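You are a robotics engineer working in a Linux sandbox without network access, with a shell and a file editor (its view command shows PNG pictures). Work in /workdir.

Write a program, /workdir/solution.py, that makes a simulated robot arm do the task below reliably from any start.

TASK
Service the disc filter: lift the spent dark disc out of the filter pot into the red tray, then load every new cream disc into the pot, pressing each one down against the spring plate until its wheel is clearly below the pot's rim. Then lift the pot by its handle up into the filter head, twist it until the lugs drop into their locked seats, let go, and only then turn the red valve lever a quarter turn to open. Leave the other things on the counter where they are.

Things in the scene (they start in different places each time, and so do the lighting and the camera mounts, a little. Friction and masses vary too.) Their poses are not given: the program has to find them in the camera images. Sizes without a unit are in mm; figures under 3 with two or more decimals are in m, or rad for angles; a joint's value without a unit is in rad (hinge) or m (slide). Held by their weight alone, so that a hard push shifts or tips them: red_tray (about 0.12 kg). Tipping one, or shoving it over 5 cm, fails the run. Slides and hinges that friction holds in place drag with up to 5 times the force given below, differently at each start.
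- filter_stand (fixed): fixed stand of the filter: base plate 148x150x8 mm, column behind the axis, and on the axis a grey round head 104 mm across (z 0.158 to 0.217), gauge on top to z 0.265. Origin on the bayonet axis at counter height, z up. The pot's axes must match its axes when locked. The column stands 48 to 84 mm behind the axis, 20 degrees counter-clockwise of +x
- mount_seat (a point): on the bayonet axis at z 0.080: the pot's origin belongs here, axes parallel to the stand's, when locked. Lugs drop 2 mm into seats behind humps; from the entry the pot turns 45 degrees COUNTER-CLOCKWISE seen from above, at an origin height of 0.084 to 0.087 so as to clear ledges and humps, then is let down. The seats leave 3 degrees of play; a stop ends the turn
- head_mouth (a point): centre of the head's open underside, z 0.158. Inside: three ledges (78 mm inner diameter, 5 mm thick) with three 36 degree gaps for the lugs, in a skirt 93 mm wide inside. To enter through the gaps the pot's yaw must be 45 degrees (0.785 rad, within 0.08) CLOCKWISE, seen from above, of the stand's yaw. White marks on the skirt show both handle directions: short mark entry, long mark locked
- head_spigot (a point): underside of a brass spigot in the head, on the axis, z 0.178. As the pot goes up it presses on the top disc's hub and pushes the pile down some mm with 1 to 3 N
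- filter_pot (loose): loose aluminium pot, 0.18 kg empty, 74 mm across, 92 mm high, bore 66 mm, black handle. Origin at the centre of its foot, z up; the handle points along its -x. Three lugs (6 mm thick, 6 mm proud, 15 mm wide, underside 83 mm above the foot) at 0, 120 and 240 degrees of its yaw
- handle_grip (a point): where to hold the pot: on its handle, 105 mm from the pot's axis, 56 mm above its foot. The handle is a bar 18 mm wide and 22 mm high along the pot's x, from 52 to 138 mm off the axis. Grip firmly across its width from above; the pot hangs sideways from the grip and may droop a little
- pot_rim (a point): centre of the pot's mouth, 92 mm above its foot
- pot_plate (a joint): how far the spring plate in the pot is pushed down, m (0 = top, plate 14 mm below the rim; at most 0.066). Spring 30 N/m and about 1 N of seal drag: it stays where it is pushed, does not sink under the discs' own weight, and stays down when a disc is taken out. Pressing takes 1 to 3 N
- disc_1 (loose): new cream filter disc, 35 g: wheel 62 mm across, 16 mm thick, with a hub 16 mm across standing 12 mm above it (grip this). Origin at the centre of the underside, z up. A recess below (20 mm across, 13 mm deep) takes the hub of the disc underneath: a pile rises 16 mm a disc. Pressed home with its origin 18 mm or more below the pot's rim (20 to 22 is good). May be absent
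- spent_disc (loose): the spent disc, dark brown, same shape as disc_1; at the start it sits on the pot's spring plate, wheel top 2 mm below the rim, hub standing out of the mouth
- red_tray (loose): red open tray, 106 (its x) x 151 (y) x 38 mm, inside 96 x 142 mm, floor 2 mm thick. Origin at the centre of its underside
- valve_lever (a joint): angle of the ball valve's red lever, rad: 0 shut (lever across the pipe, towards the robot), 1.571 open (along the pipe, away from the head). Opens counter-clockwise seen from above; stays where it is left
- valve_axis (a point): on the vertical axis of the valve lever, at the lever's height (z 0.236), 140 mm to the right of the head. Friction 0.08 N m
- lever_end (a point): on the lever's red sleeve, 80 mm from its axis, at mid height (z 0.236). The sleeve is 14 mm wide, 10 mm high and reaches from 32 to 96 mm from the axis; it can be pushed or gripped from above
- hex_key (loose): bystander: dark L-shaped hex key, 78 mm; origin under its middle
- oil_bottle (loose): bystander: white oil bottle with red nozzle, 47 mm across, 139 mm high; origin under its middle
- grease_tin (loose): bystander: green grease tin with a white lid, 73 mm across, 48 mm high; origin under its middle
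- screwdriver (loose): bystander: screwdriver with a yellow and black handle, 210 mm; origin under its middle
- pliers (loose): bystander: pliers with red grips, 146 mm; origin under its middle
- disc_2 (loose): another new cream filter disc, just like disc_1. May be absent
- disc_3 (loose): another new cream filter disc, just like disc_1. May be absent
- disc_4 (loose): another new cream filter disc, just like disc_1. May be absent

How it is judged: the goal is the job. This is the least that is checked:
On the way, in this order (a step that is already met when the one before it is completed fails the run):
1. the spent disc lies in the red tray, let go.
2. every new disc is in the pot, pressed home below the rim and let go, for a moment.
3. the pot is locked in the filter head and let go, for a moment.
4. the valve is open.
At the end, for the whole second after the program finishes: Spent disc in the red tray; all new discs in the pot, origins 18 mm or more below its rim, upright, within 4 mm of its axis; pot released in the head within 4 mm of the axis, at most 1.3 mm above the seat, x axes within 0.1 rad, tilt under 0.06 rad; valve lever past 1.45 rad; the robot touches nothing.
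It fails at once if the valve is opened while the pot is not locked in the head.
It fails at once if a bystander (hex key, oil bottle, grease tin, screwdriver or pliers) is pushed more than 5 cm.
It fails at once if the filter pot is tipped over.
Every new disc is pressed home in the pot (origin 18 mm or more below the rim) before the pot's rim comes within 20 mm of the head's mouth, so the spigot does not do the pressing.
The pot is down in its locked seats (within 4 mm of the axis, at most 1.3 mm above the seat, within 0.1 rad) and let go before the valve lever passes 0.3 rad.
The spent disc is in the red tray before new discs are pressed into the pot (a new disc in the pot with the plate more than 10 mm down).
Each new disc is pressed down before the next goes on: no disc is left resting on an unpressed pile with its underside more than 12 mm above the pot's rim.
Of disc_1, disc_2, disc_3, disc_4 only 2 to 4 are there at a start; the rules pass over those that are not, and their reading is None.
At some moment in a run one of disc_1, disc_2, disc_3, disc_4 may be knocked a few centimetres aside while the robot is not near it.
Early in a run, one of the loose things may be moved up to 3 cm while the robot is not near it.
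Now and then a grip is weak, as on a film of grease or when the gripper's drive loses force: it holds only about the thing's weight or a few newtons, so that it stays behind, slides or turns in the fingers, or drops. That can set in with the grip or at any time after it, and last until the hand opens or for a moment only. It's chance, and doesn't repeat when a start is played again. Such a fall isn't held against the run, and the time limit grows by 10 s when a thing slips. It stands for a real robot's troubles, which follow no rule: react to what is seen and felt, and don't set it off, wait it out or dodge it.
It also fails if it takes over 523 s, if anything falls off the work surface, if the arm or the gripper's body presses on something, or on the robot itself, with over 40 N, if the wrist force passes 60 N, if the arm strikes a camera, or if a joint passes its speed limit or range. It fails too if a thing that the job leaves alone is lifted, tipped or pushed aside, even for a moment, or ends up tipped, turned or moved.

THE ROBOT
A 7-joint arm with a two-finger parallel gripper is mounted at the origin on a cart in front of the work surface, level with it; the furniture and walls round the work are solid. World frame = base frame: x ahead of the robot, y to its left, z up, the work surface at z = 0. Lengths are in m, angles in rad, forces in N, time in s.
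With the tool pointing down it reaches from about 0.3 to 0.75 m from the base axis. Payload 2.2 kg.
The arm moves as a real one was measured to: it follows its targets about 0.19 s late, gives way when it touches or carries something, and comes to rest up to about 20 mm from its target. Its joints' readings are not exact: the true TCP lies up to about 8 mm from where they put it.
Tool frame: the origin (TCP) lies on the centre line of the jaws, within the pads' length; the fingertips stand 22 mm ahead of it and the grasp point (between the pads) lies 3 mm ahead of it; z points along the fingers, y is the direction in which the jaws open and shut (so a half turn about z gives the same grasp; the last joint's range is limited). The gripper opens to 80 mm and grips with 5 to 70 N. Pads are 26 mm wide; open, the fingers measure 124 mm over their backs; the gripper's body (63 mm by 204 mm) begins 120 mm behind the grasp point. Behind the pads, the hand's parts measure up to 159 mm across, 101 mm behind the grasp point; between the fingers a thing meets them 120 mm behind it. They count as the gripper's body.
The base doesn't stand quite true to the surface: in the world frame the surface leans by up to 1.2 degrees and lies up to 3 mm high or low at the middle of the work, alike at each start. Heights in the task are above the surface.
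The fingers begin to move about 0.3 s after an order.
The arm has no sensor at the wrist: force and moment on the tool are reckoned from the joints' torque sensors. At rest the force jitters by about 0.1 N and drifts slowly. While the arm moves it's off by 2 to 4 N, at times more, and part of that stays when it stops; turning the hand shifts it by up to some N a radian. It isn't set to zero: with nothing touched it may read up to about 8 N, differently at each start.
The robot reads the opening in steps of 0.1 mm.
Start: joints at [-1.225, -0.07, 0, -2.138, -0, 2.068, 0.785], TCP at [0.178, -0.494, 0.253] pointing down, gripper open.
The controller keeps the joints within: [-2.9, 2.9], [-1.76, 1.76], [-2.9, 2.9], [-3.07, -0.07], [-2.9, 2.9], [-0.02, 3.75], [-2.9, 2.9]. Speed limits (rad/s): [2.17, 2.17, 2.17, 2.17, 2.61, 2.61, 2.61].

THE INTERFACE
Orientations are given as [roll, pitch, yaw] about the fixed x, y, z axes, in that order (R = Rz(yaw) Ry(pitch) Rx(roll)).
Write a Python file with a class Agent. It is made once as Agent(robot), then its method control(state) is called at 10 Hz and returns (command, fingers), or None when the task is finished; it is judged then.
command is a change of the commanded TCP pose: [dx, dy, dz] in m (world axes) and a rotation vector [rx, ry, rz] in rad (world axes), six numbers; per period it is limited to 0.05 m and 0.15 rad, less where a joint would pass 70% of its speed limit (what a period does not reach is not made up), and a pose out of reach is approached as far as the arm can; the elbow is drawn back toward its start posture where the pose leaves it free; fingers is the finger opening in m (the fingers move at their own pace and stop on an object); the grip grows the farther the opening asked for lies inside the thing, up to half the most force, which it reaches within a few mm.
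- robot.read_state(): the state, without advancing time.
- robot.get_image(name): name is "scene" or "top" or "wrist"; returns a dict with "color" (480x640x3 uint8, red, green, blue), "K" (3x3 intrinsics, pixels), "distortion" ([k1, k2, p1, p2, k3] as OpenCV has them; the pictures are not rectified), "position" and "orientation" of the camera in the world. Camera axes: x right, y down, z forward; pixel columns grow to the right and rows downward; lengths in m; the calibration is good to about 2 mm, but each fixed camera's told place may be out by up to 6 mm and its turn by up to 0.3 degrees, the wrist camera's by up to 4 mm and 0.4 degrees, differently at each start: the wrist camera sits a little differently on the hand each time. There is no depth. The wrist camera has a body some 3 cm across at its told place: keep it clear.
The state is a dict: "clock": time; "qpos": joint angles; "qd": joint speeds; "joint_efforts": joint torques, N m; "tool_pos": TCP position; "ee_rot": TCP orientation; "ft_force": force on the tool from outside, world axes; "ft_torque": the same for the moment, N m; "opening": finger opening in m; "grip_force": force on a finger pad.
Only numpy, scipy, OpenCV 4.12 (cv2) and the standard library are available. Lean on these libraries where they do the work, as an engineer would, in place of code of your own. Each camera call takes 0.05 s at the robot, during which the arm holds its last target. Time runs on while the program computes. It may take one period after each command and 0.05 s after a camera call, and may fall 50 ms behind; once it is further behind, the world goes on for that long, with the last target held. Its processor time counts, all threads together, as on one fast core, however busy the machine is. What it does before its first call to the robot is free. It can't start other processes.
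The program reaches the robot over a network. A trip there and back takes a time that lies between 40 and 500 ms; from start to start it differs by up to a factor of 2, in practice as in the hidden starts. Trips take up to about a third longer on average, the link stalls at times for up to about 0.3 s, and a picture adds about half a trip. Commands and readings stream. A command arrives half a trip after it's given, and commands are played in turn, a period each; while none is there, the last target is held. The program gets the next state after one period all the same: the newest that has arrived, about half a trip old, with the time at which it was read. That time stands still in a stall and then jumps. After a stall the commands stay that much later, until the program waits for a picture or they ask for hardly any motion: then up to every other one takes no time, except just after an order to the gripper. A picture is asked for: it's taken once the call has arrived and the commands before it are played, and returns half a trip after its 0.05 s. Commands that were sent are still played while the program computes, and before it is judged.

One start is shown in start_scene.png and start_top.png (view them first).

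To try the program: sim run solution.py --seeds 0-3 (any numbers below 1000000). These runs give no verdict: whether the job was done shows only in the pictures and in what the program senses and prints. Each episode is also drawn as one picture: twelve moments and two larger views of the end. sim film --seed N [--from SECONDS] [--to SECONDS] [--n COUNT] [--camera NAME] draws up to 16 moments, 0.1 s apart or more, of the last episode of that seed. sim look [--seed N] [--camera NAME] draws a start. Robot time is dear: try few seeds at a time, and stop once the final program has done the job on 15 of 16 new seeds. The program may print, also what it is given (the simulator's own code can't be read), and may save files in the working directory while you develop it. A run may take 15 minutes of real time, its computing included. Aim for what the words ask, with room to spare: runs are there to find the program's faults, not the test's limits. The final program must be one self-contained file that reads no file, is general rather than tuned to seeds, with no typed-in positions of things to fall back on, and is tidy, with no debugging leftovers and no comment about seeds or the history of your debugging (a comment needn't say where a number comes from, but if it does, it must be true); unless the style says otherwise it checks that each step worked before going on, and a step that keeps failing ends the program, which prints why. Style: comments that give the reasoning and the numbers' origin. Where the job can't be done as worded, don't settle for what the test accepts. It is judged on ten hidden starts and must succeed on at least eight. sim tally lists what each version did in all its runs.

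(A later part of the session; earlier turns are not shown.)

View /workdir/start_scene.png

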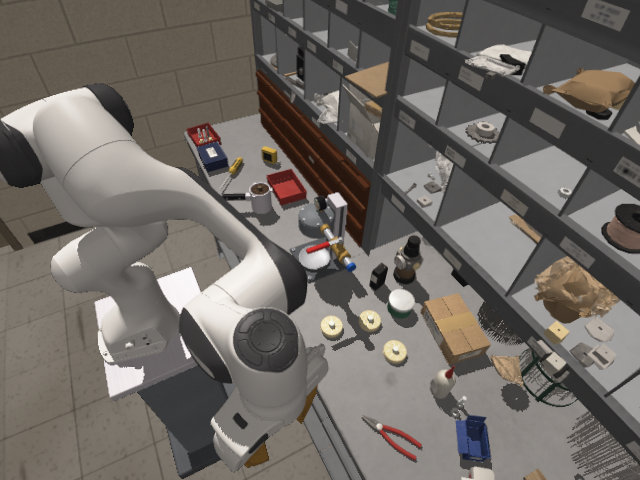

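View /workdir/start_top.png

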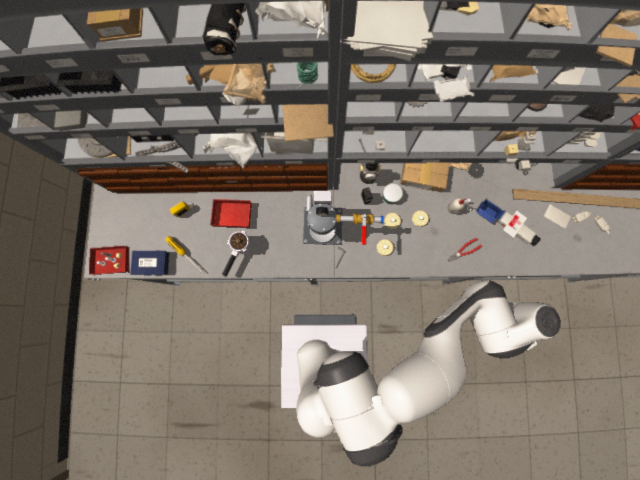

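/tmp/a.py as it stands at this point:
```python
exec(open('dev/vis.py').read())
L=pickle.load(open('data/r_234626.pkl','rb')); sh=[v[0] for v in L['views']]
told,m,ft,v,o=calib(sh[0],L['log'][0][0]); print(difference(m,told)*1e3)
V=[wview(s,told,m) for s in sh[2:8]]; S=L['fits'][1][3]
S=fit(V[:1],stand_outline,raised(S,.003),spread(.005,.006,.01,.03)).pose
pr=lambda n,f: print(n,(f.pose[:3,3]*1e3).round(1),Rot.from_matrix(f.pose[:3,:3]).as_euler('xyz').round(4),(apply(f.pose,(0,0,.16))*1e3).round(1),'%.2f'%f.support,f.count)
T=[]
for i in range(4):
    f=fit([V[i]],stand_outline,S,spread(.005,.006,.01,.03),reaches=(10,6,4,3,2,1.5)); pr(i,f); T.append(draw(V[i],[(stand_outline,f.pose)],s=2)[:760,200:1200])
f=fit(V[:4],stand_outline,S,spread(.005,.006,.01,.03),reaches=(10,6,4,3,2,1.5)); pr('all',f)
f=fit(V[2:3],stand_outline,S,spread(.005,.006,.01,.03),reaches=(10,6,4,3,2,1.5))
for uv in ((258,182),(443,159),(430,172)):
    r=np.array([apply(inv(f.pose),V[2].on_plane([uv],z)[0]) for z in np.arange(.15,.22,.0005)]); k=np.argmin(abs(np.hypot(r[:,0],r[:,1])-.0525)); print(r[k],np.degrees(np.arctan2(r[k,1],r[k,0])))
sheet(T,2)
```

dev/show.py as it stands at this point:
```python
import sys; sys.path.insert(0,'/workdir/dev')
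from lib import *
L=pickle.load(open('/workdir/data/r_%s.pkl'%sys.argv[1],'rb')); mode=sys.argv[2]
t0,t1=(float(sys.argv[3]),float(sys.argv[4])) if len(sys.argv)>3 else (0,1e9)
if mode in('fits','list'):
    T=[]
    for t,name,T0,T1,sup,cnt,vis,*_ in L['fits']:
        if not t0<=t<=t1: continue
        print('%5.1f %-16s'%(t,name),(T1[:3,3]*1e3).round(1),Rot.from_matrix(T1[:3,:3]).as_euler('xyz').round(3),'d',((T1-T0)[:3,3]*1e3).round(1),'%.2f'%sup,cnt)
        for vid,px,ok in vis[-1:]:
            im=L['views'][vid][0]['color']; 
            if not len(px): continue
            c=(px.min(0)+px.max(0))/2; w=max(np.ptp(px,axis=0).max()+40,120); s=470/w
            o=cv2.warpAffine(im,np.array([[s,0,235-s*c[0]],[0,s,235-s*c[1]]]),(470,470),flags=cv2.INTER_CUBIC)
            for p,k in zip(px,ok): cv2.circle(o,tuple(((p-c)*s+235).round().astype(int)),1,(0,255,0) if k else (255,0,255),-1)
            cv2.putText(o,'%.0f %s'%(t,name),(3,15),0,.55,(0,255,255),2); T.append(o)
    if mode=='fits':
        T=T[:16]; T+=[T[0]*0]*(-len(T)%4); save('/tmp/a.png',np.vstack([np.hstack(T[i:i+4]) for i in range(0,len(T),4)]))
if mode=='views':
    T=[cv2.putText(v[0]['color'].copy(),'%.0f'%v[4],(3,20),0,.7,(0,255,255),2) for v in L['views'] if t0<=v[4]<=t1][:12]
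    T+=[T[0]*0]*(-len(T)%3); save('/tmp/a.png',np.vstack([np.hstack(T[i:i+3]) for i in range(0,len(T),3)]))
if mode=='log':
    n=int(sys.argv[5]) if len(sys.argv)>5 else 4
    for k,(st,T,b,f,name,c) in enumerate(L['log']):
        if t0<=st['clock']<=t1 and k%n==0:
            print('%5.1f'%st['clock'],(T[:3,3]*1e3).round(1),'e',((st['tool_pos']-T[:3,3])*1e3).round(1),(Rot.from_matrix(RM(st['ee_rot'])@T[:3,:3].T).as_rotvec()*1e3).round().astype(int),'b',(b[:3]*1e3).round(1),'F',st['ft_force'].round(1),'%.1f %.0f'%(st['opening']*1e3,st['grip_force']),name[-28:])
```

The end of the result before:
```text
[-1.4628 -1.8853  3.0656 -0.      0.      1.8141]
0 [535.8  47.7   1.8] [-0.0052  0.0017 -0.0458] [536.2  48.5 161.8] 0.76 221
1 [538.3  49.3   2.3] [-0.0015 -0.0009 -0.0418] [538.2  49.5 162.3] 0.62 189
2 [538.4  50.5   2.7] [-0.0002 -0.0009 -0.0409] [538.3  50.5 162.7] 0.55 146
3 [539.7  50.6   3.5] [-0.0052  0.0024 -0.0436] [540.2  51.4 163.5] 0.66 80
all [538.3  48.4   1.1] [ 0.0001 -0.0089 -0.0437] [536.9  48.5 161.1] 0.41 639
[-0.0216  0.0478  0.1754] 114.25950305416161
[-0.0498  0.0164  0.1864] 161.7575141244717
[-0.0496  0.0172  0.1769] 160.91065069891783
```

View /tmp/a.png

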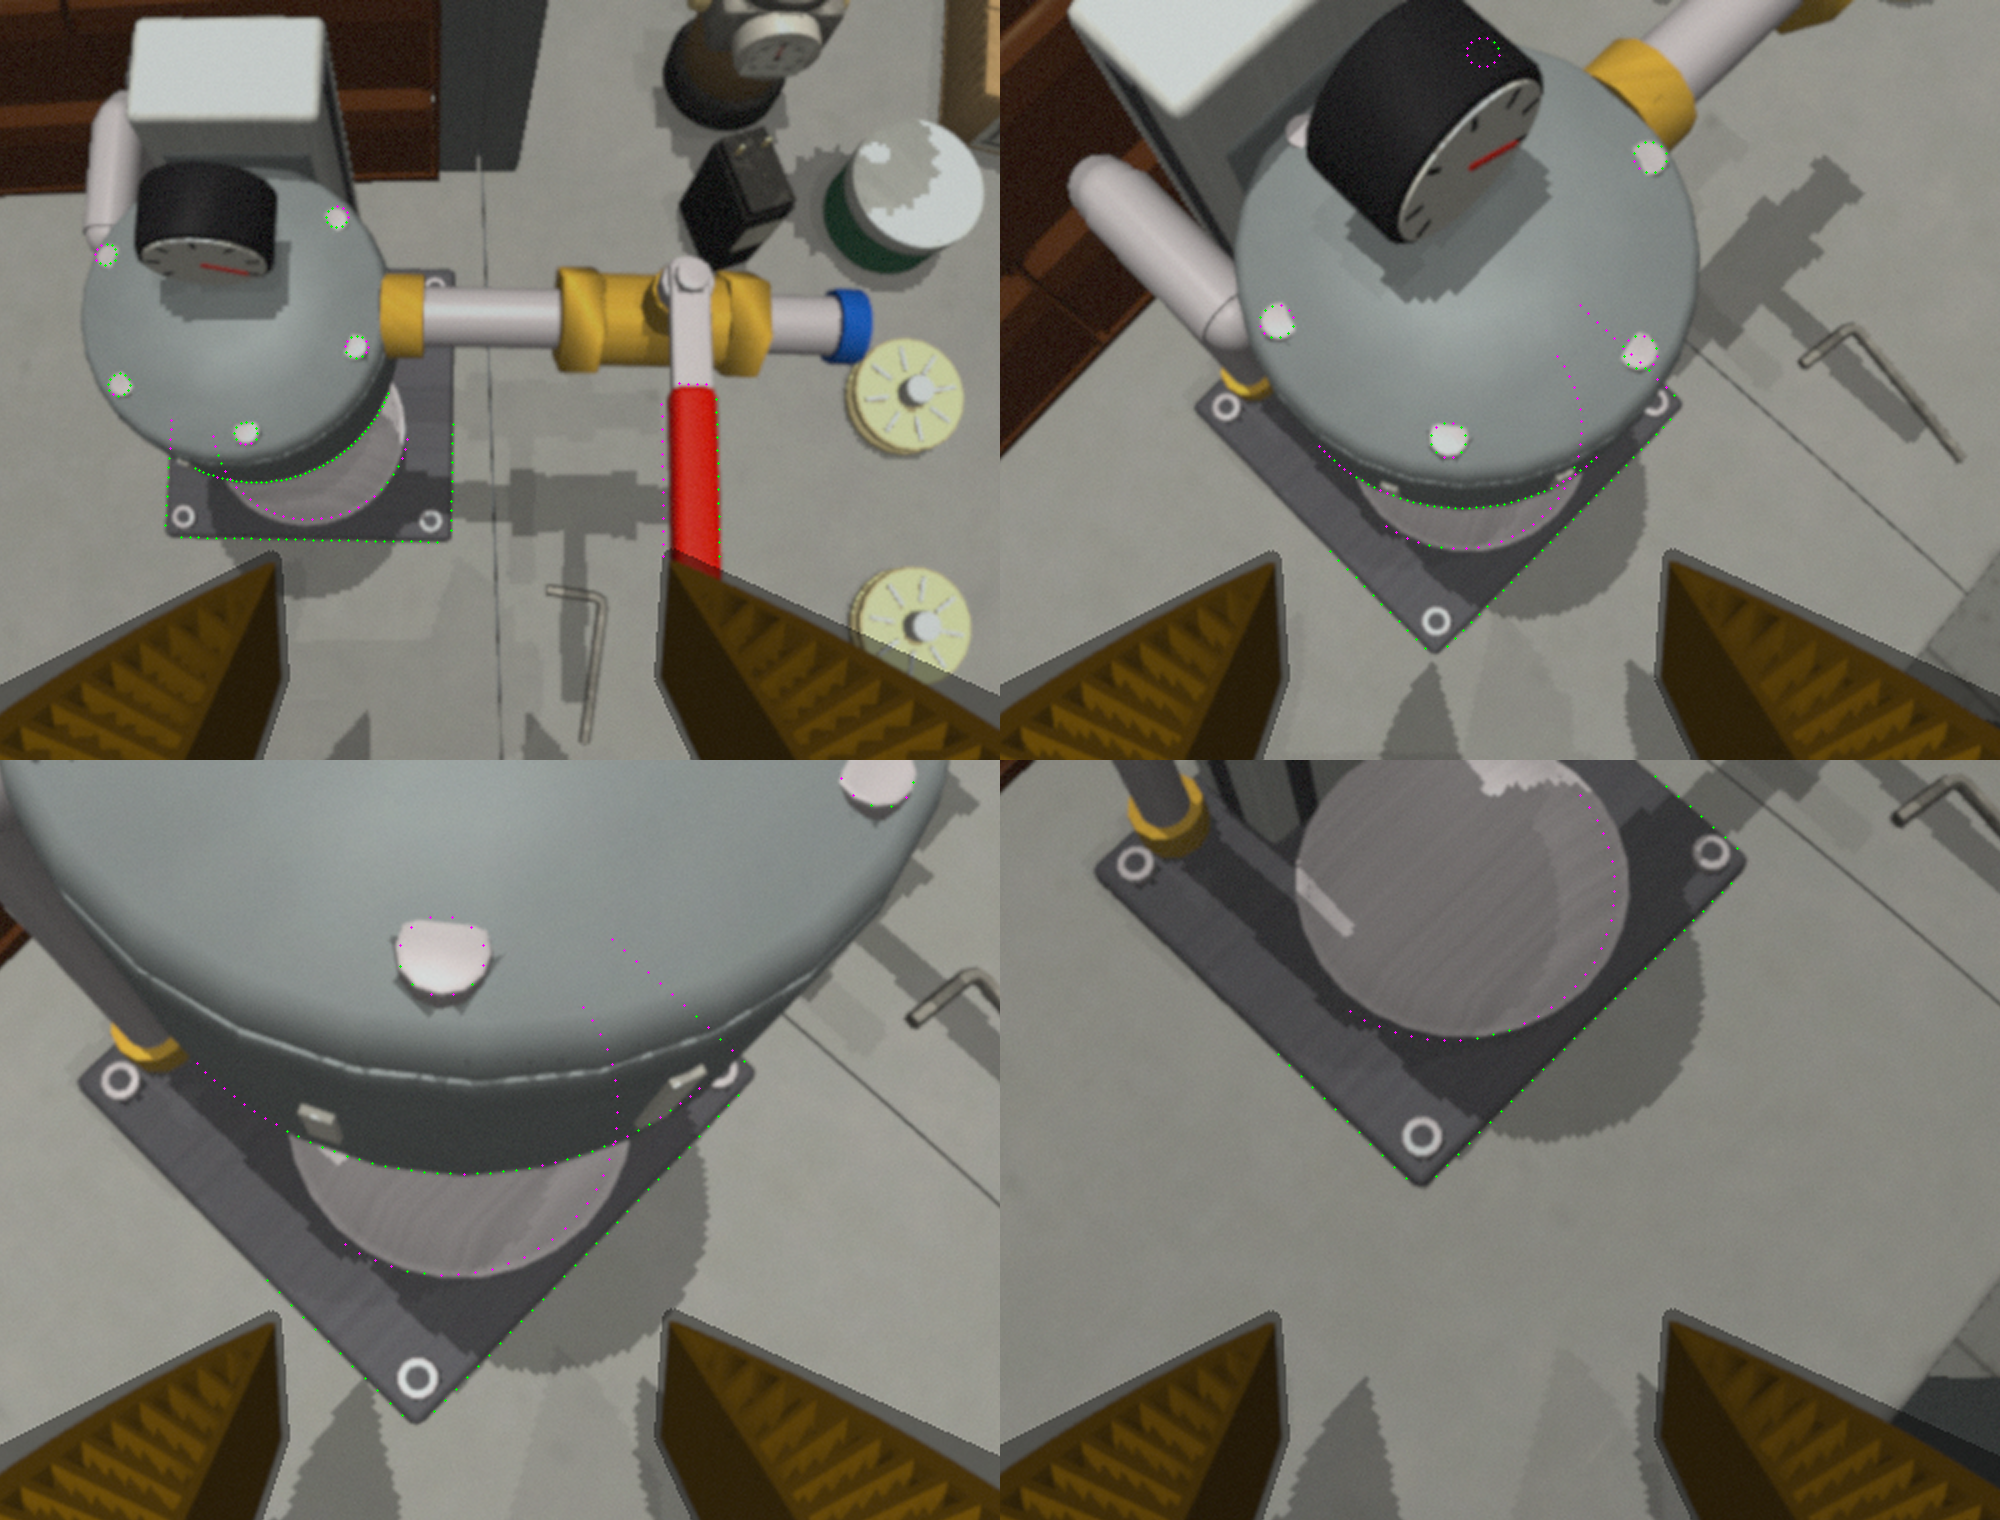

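```bash
cd /workdir; cat > dev/bundle.py <<'E'
exec(open('/workdir/dev/vis.py').read())
def bundle(views,poses,model,p0,sig,reaches=(6,4,3,2,1.5,1.5),tilt=.02):
    names=list(p0); pv=np.array([p0[k] for k in names]); sg=np.array([sig.get(k,.002) for k in names]); n=len(names)
    x=np.zeros(n+6*len(views)+1); S=np.r_[sg,np.tile([.01,.01,.01,tilt,tilt,.05],len(views)),sig.get('focal',1e-6)]
    K0=[v.K.copy() for v in views]
    def un(x):
        y=x*S
        for v,K in zip(views,K0): v.K=K.copy(); v.K[[0,1],[0,1]]*=1+y[-1]
        return dict(zip(names,pv+y[:n])),[T@pose(y[n+6*i:n+6*i+3],y[n+6*i+3:n+6*i+6]) for i,T in enumerate(poses)]
    for reach in reaches:
        p,Ts=un(x); M=[]
        for v,T in zip(views,Ts):
            eye=apply(inv(T),v.camera[:3,3]); P,px,nr,ch,s=visible_edges(v,lambda e:model(p,e),T)
            allP=np.vstack([e.points for e in model(p,eye)]); seen=v.sees(v.project(apply(T,allP)))
            off,w=nearest_edges(v,px,nr,ch,s,reach); M.append((eye,seen,px+off[:,None]*nr,nr,w))
        def res(d):
            p,Ts=un(x+d); r=[]
            for v,T,(eye,seen,tg,nr,w) in zip(views,Ts,M):
                P=np.vstack([e.points for e in model(p,eye)])[seen]; m=((v.project(apply(T,P))-tg)*nr).sum(1)/(reach/3)
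                r.append(w*np.sign(m)*np.sqrt(np.log1p(m*m))*reach/3)
            return np.r_[np.concatenate(r),x+d]
        x=x+least_squares(res,0*x,method='lm',ftol=1e-3).x
    p,Ts=un(x); print({k:round(v*1e3,2) for k,v in p.items()},'focal',x[-1]*S[-1]); return p,Ts
E
cat > /tmp/a.py <<'E'
exec(open('dev/bundle.py').read())
def model(p,eye):
    a=np.radians(np.linspace(70,250,90))
    E=[arc(p['hr'],MOUTH,a[faces(eye,HEAD_R+.004,a)],'green',0)]
    for c in around(p['br'],p['bz'],np.radians([70,130,190,250])+p['ba']): E.append(arc(p['bs'],0,circle(12),'green',1,c))
    def vis(e,P0):
        k=(.18-P0[:,2])/(eye[2]-P0[:,2]); Q=P0+(eye-P0)*k[:,None]; ok=np.hypot(Q[:,0],Q[:,1])>.064; return e._replace(points=e.points[ok],tangents=e.tangents[ok])
    def base(p): return bar_sides(-0.054,0.08,p['py'],0.075,0.001,0.007,eye,30,"green",-1)+[line((p['px'],0.07,0.001),(p['px'],-0.064,0.001),30,"green",-1),arc(p['dr'],p['dz'],np.radians(np.linspace(60,300,50)),"green",1)]+[arc(r,p['wz'],circle(10),'green',s,(x,y,0)) for x,y in ((p['wx'],p['py']+p['wy']),(p['wx'],p['py']-p['wy'])) for r,s in ((p['wo'],1),(p['wi'],-1))]
    E+=[vis(e,e0.points) for e,e0 in zip(base(p),base(p0))]
    e=eye-VALVE
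    E+=moved(bar_sides(-.092,-.036,0,p['lw'],-p['lh'],p['lh'],e,16,'red',1)+[line((p['l1'],.004,0),(p['l1'],-.004,0),4,'red',1),line((p['l0'],-.004,.004),(p['l0'],.004,.004),4,'red',1)],shift(*VALVE))
    return E
p0=dict(hr=.0518,br=.044,bz=.212,ba=0,bs=.004,py=.003,px=-.06,dr=.052,dz=.009,wx=-.050,wy=.065,wz=.011,wo=.0055,wi=.0028,lw=.007,lh=.002,l0=-.032,l1=-.096)
V=[];P=[]
L=pickle.load(open('data/r_234626.pkl','rb')); sh=[v[0] for v in L['views']]
told,m,*_=calib(sh[0],L['log'][0][0]); V+=[wview(s,told,m) for s in sh[2:6]]; P+=[upright((.536,.048,.002),-.043)]*4
L=pickle.load(open('data/r_226835.pkl','rb')); sh=[v[0] for v in L['views']]
told,m,*_=calib(sh[0],L['log'][0][0]); V+=[wview(sh[2],told,m)]; P+=[upright((.4955,.022,.002),-.116)]
for f,S,ii in (('c0',upright((.5195,.0217,.004),-.086),(4,5,11,12)),('c1',upright((.537,.049,.002),-.043),(4,5,10,11,12))):
    log,ims=pickle.load(open('data/%s.pkl'%f,'rb')); told,m,*_=calib(ims[0][1],ims[0][2]); V+=[wview(ims[i][1],told,m) for i in ii]; P+=[S]*len(ii)
o=lambda e:model(p0,e)
P=[fit([v],o,slide_search(v,o,T,.006)[0],spread(.004,.004,.01,.02),reaches=(8,5,3)).pose for v,T in zip(V,P)]
p,Ts=bundle(V,P,model,p0,dict(hr=.0005,ba=.02,focal=.01))
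for T in Ts: print((T[:3,3]*1e3).round(1),Rot.from_matrix(T[:3,:3]).as_euler('xyz').round(4),(apply(T,(0,0,.16))*1e3).round(1))
sheet([draw(V[i],[(lambda e:model(p,e),Ts[i])],s=2)[:760,200:1200] for i in (0,2,6,13)],2)
E
OMP_NUM_THREADS=1 python3 /tmp/a.py
```

View /tmp/a.png

```text
{'hr': np.float64(50.94), 'br': np.float64(43.54), 'bz': np.float64(210.11), 'ba': np.float64(-0.42), 'bs': np.float64(3.5), 'py': np.float64(0.36), 'px': np.float64(-56.28), 'dr': np.float64(50.3), 'dz': np.float64(17.22), 'wx': np.float64(-46.61), 'wy': np.float64(64.15), 'wz': np.float64(12.33), 'wo': np.float64(5.72), 'wi': np.float64(3.04), 'lw': np.float64(5.98), 'lh': np.float64(3.31), 'l0': np.float64(-34.12), 'l1': np.float64(-96.27)} focal -0.004667726566649983
[529.6  47.5   5.1] [-0.0067  0.03   -0.046 ] [534.5  48.3 165. ]
[532.6  49.2   6.4] [-0.0057  0.0239 -0.0435] [536.5  49.9 166.4]
[532.8  50.4   4.3] [-0.004   0.0242 -0.0399] [536.7  50.9 164.2]
[533.8  51.    6.2] [ 0.0047  0.0036 -0.0418] [534.3  50.2 166.2]
[488.1  22.3   5.5] [-0.01    0.0268 -0.1137] [492.5  23.4 165.5]
[512.1  21.8   5. ] [-0.0081  0.0306 -0.0824] [517.1  22.7 164.9]
[514.2  23.5   5.9] [-0.0048  0.0274 -0.0817] [518.6  23.9 165.8]
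[516.8  26.3   5.9] [ 0.0037 -0.0004 -0.0782] [516.7  25.8 165.9]
[516.8  26.1   6. ] [ 0.0048  0.0031 -0.0786] [517.2  25.3 166. ]
[529.3  47.6   4.6] [-0.0062  0.0303 -0.0449] [534.2  48.4 164.6]
[531.4  49.    5.5] [-0.0039  0.0271 -0.0457] [535.8  49.4 165.5]
[533.3  52.1   5.6] [ 0.0073  0.0021 -0.0402] [533.6  50.9 165.6]
[533.   52.    4.9] [-0.0006  0.0256 -0.0418] [537.1  51.9 164.9]
[533.1  51.8   4.9] [-0.0001  0.0256 -0.0416] [537.2  51.7 164.8]
```

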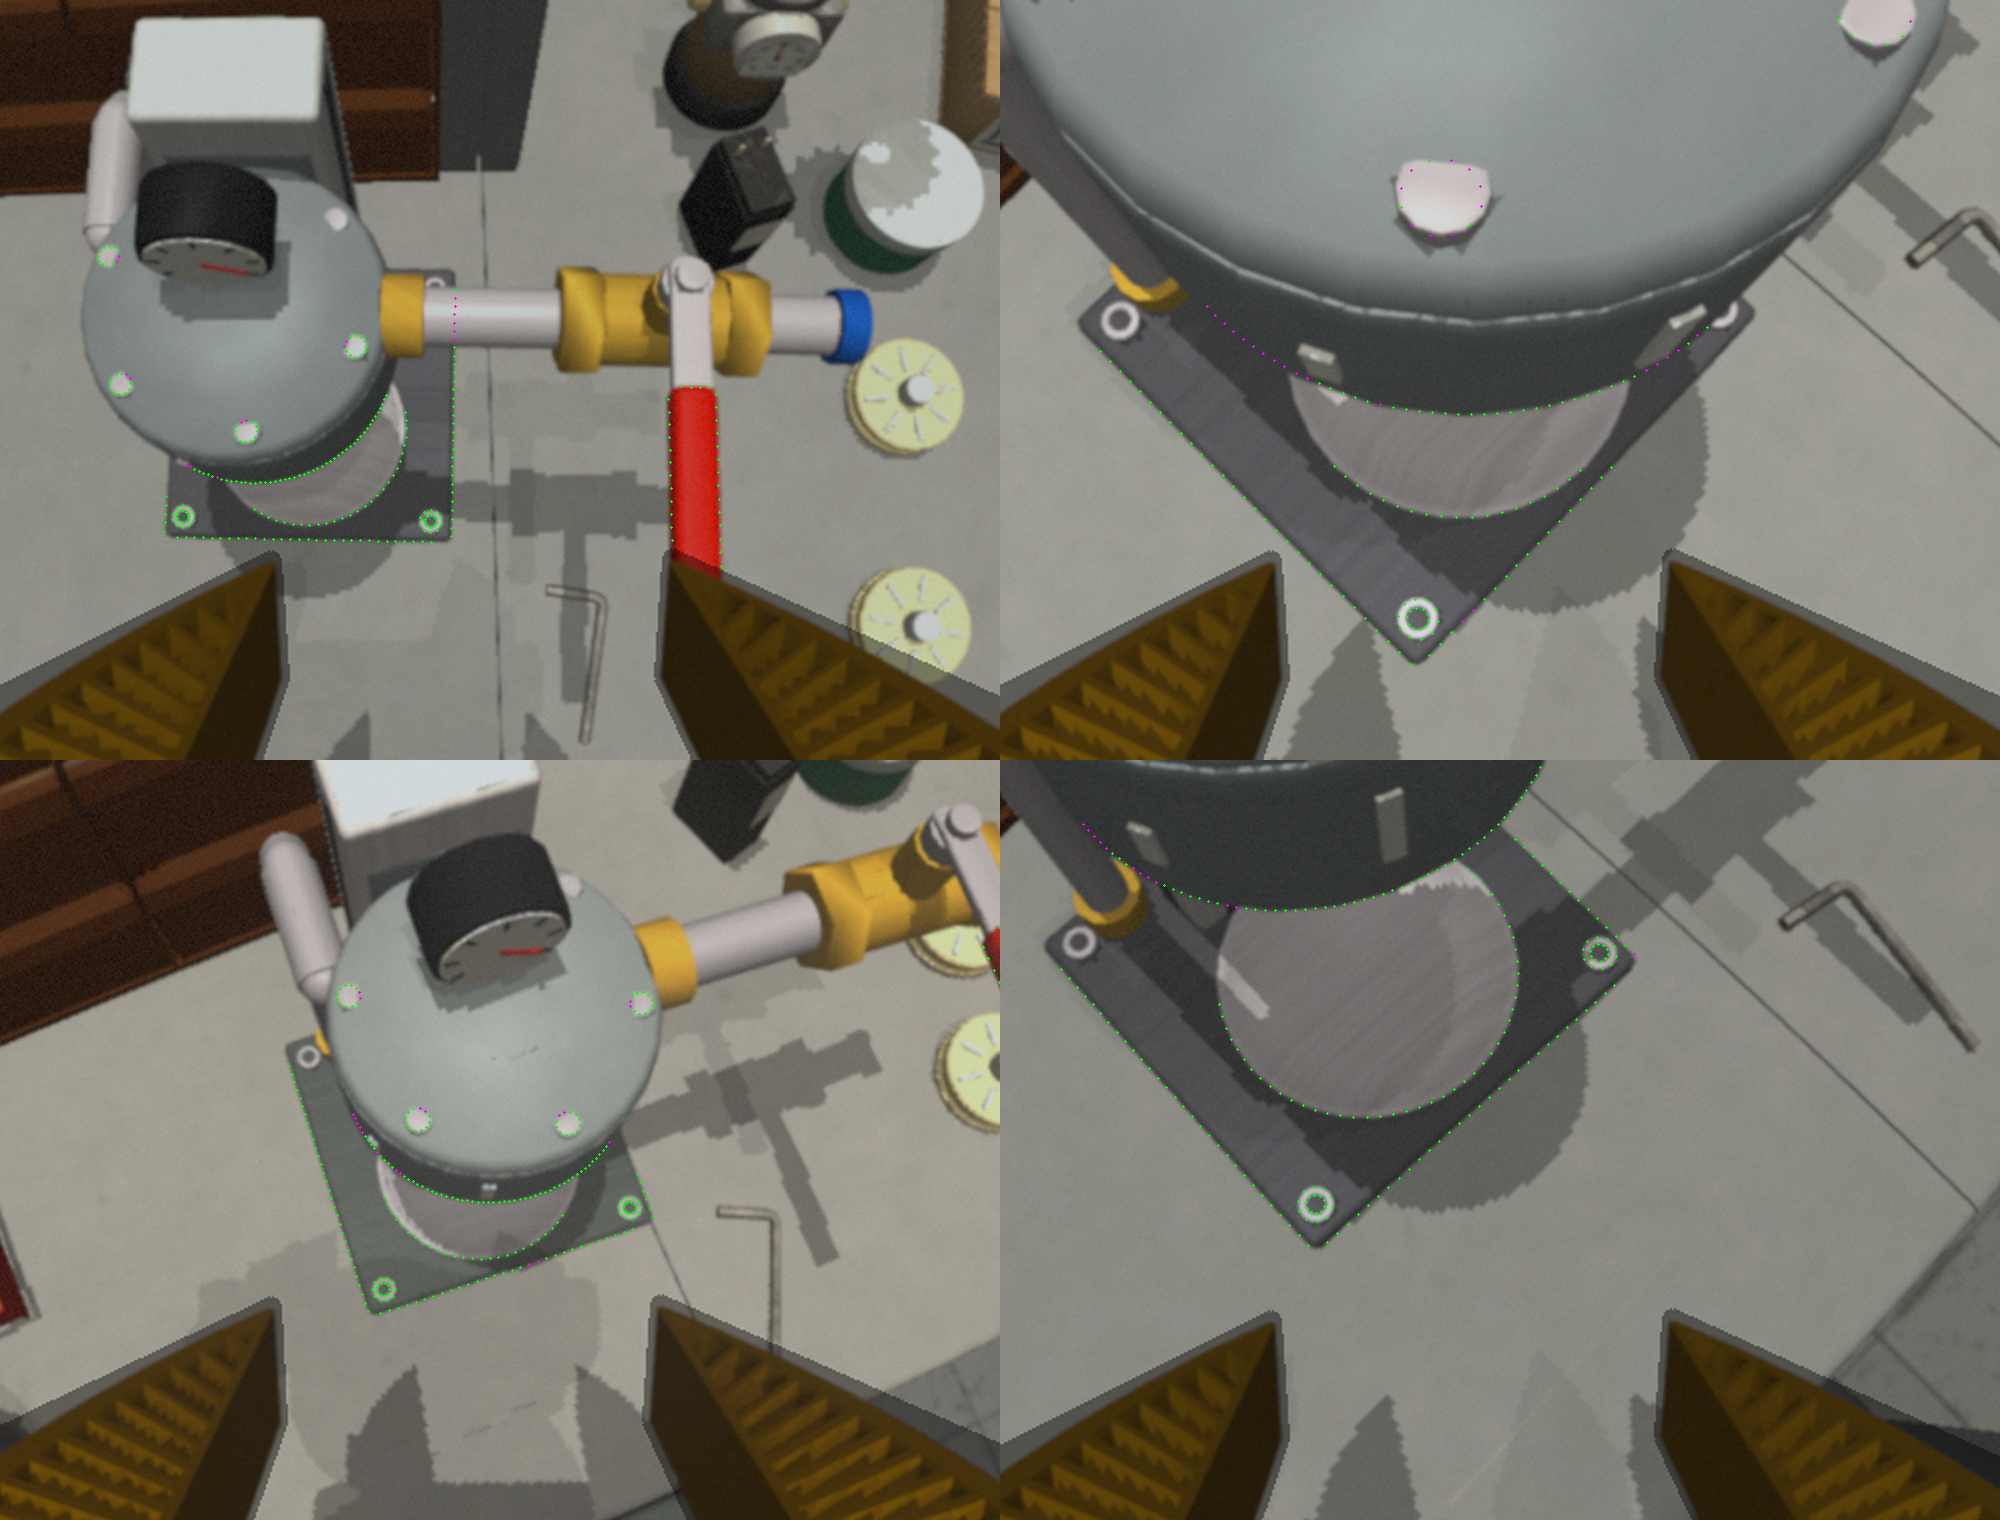

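```bash
cd /workdir; sed -i "s/np.linspace(60,300,50)),\"green\",1)/np.linspace(60,300,50)),\"green\",1,(p['dx'],p['dy'],0))/; s/p0=dict(hr=.0518,br=.044,bz=.212,ba=0,bs=.004,py=.003,px=-.06,/p0=dict(dx=-.002,dy=-.003,hr=.0518,br=.044,bz=.211,ba=0,bs=.0037,py=.0,px=-.062,/; s/wx=-.050/wx=-.052/; s/lw=.007/lw=.006/; s/l0=-.032/l0=-.034/; s/dict(hr=.0005,ba=.02,focal=.01))/dict(hr=.0005,ba=.02,focal=.01,dx=.004,dy=.004,px=.004,wx=.004),tilt=.006)/; s/spread(.004,.004,.01,.02)/spread(.004,.004,.0,.02)/" /tmp/a.py; OMP_NUM_THREADS=1 python3 /tmp/a.py
```

```text
{'dx': np.float64(-5.12), 'dy': np.float64(-0.49), 'hr': np.float64(51.74), 'br': np.float64(43.25), 'bz': np.float64(209.8), 'ba': np.float64(-0.19), 'bs': np.float64(3.5), 'py': np.float64(-0.35), 'px': np.float64(-61.2), 'dr': np.float64(50.09), 'dz': np.float64(18.03), 'wx': np.float64(-51.42), 'wy': np.float64(64.13), 'wz': np.float64(12.62), 'wo': np.float64(5.71), 'wi': np.float64(3.04), 'lw': np.float64(6.03), 'lh': np.float64(3.19), 'l0': np.float64(-33.1), 'l1': np.float64(-95.25)} focal -0.005813712622232901
[534.7  48.    6.6] [-0.0028  0.0043 -0.0448] [535.4  48.5 166.6]
[537.6  49.6   8. ] [-0.0028 -0.001  -0.0439] [537.5  50.1 168. ]
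[537.9  50.9   5.5] [ 0.0008 -0.0014 -0.0408] [537.7  50.8 165.5]
[538.7  51.4   6.2] [-0.0003  0.0005 -0.042 ] [538.8  51.5 166.2]
[493.1  22.5   7. ] [-0.0058  0.0014 -0.1128] [493.5  23.4 167. ]
[517.2  22.1   6.5] [-0.0043  0.0048 -0.0814] [518.   22.7 166.5]
[519.2  23.8   7.9] [-0.0014  0.0015 -0.081 ] [519.4  24.  167.9]
[521.7  26.6   5.9] [-0.0009 -0.0007 -0.0791] [521.6  26.7 165.9]
[521.7  26.4   6.1] [ 0.0002  0.0002 -0.0792] [521.8  26.4 166.1]
[534.4  48.1   6.1] [-0.0028  0.0046 -0.0441] [535.1  48.5 166.1]
[536.4  49.5   7.7] [-0.0005  0.0009 -0.044 ] [536.6  49.6 167.7]
[538.2  52.6   5.9] [ 0.0028 -0.0017 -0.0408] [537.9  52.1 165.9]
[538.2  52.5   5.9] [ 0.0054 -0.001  -0.0407] [538.   51.7 165.9]
[538.2  52.4   6.1] [ 0.0049 -0.0008 -0.041 ] [538.1  51.6 166.1]
```

```bash
cd /workdir; sed -i 's/focal=.01,//' /tmp/a.py; OMP_NUM_THREADS=1 python3 /tmp/a.py | head -4 | sed 's/np.float64//g'
cat > /tmp/b.py <<'E'
exec(open('dev/bundle.py').read())
def model(p,eye):
    E=[arc(p['ro'],RIM,circle(72),'blue',1),arc(p['ri'],RIM,circle(72),'blue',-1)]
    E+=bar_sides(-.132,-.058,0,p['hw'],HANDLE_Z-p['hh'],HANDLE_Z+p['hh'],eye,24,'green',-1)+[line((p['h0'],-.005,.066),(p['h0'],.005,.066),6,'green',-1),line((p['h1'],.004,.062),(p['h1'],-.004,.062),6,'green',-1)]
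    for a in circle(3)+np.pi:
        r,w,z=p['lr'],p['lw'],p['lz']
        lug=apply(turn(a),[(.0385,-w,z),(.0415,-w,z),(r,-.006,z),(r,.006,z),(.0415,w,z),(.0385,w,z)]); E+=[line(a,b,c,'blue',1) for a,b,c in zip(lug[::2],lug[1::2],(2,5,2))]
    return E
p0=dict(ro=.0368,ri=.0328,hw=.009,hh=.008,h0=-.053,h1=-.138,lr=.043,lw=.0075,lz=.089)
V=[];P=[]
for f,ii,T in (('234626',(6,7),upright((.4548,.2851,.0055),-.2)),('226835',(3,4),upright((.4287,.356,.0062),-.817))):
    L=pickle.load(open('data/r_%s.pkl'%f,'rb')); sh=[v[0] for v in L['views']]
    told,m,*_=calib(sh[0],L['log'][0][0]); V+=[wview(sh[i],told,m) for i in ii]; P+=[T]*2
    print(fit(V[-2:],pot_outline,T,spread(.005,.005,0,.08)).pose[:3,3])
for f,S in (('c0',upright((.464,.3183,.0055),-.58)),('c1',upright((.455,.2846,.0055),-.2))):
    log,ims=pickle.load(open('data/%s.pkl'%f,'rb')); told,m,*_=calib(ims[0][1],ims[0][2]); V+=[wview(ims[i][1],told,m) for i in (6,7,9)]; P+=[S]*3
    print(fit(V[-3:],pot_outline,S,spread(.005,.005,0,.08)).pose[:3,3])
p,Ts=bundle(V,P,model,p0,dict(ro=.0003,ri=.0003),reaches=(4,3,2,1.5,1.5),tilt=.003)
for T in Ts: print((T[:3,3]*1e3).round(1),Rot.from_matrix(T[:3,:3]).as_euler('xyz').round(4))
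sheet([draw(V[i],[(lambda e:model(p,e)[:2]+model(p,e)[6:],Ts[i])],640,s=3) for i in (0,1,2,3,4,8)],3)
E
OMP_NUM_THREADS=1 python3 /tmp/b.py | sed 's/np.float64//g'
```

View /tmp/a.png

```text
{'dx': (-5.11), 'dy': (-0.49), 'hr': (51.72), 'br': (43.22), 'bz': (210.0), 'ba': (-0.45), 'bs': (3.5), 'py': (-0.35), 'px': (-61.18), 'dr': (50.08), 'dz': (17.97), 'wx': (-51.39), 'wy': (64.11), 'wz': (12.46), 'wo': (5.7), 'wi': (3.05), 'lw': (6.05), 'lh': (3.15), 'l0': (-33.08), 'l1': (-95.22)} focal -5.060865673507398e-10
[535.   48.    4.8] [-0.0028  0.0038 -0.0445] [535.6  48.4 164.8]
[537.9  49.4   6.7] [-0.0035 -0.0016 -0.0441] [537.6  50.  166.7]
[537.9  50.7   4.7] [ 0.     -0.0017 -0.0411] [537.7  50.7 164.7]
[0.4548 0.2851 0.0055]
[0.4288 0.3559 0.0071]
[0.4638 0.3183 0.0049]
[0.4553 0.2845 0.0059]
{'ro': (36.63), 'ri': (33.08), 'hw': (8.84), 'hh': (6.11), 'h0': (-54.05), 'h1': (-139.18), 'lr': (42.85), 'lw': (7.42), 'lz': (88.46)} focal -2.3815389197441714e-11
[454.6 285.3   4.8] [-0.0004  0.0014 -0.2004]
[455.1 284.8   5.8] [-0.0003  0.0006 -0.1995]
[428.9 355.7   5.4] [ 0.     -0.0005 -0.817 ]
[429.3 356.1   5.9] [-0.0004  0.0001 -0.8172]
[463.7 318.2   4.4] [-0.0006 -0.0002 -0.5721]
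[464.1 318.    5.4] [-0.0008 -0.0011 -0.5727]
[463.9 318.4   5.6] [-0.0011 -0.0007 -0.5717]
[455.  284.3   5.1] [-0.0005  0.0009 -0.1996]
[455.2 284.4   5.9] [-0.0004  0.0009 -0.1996]
[455.1 284.8   6.2] [-0.0003  0.0009 -0.1982]
```

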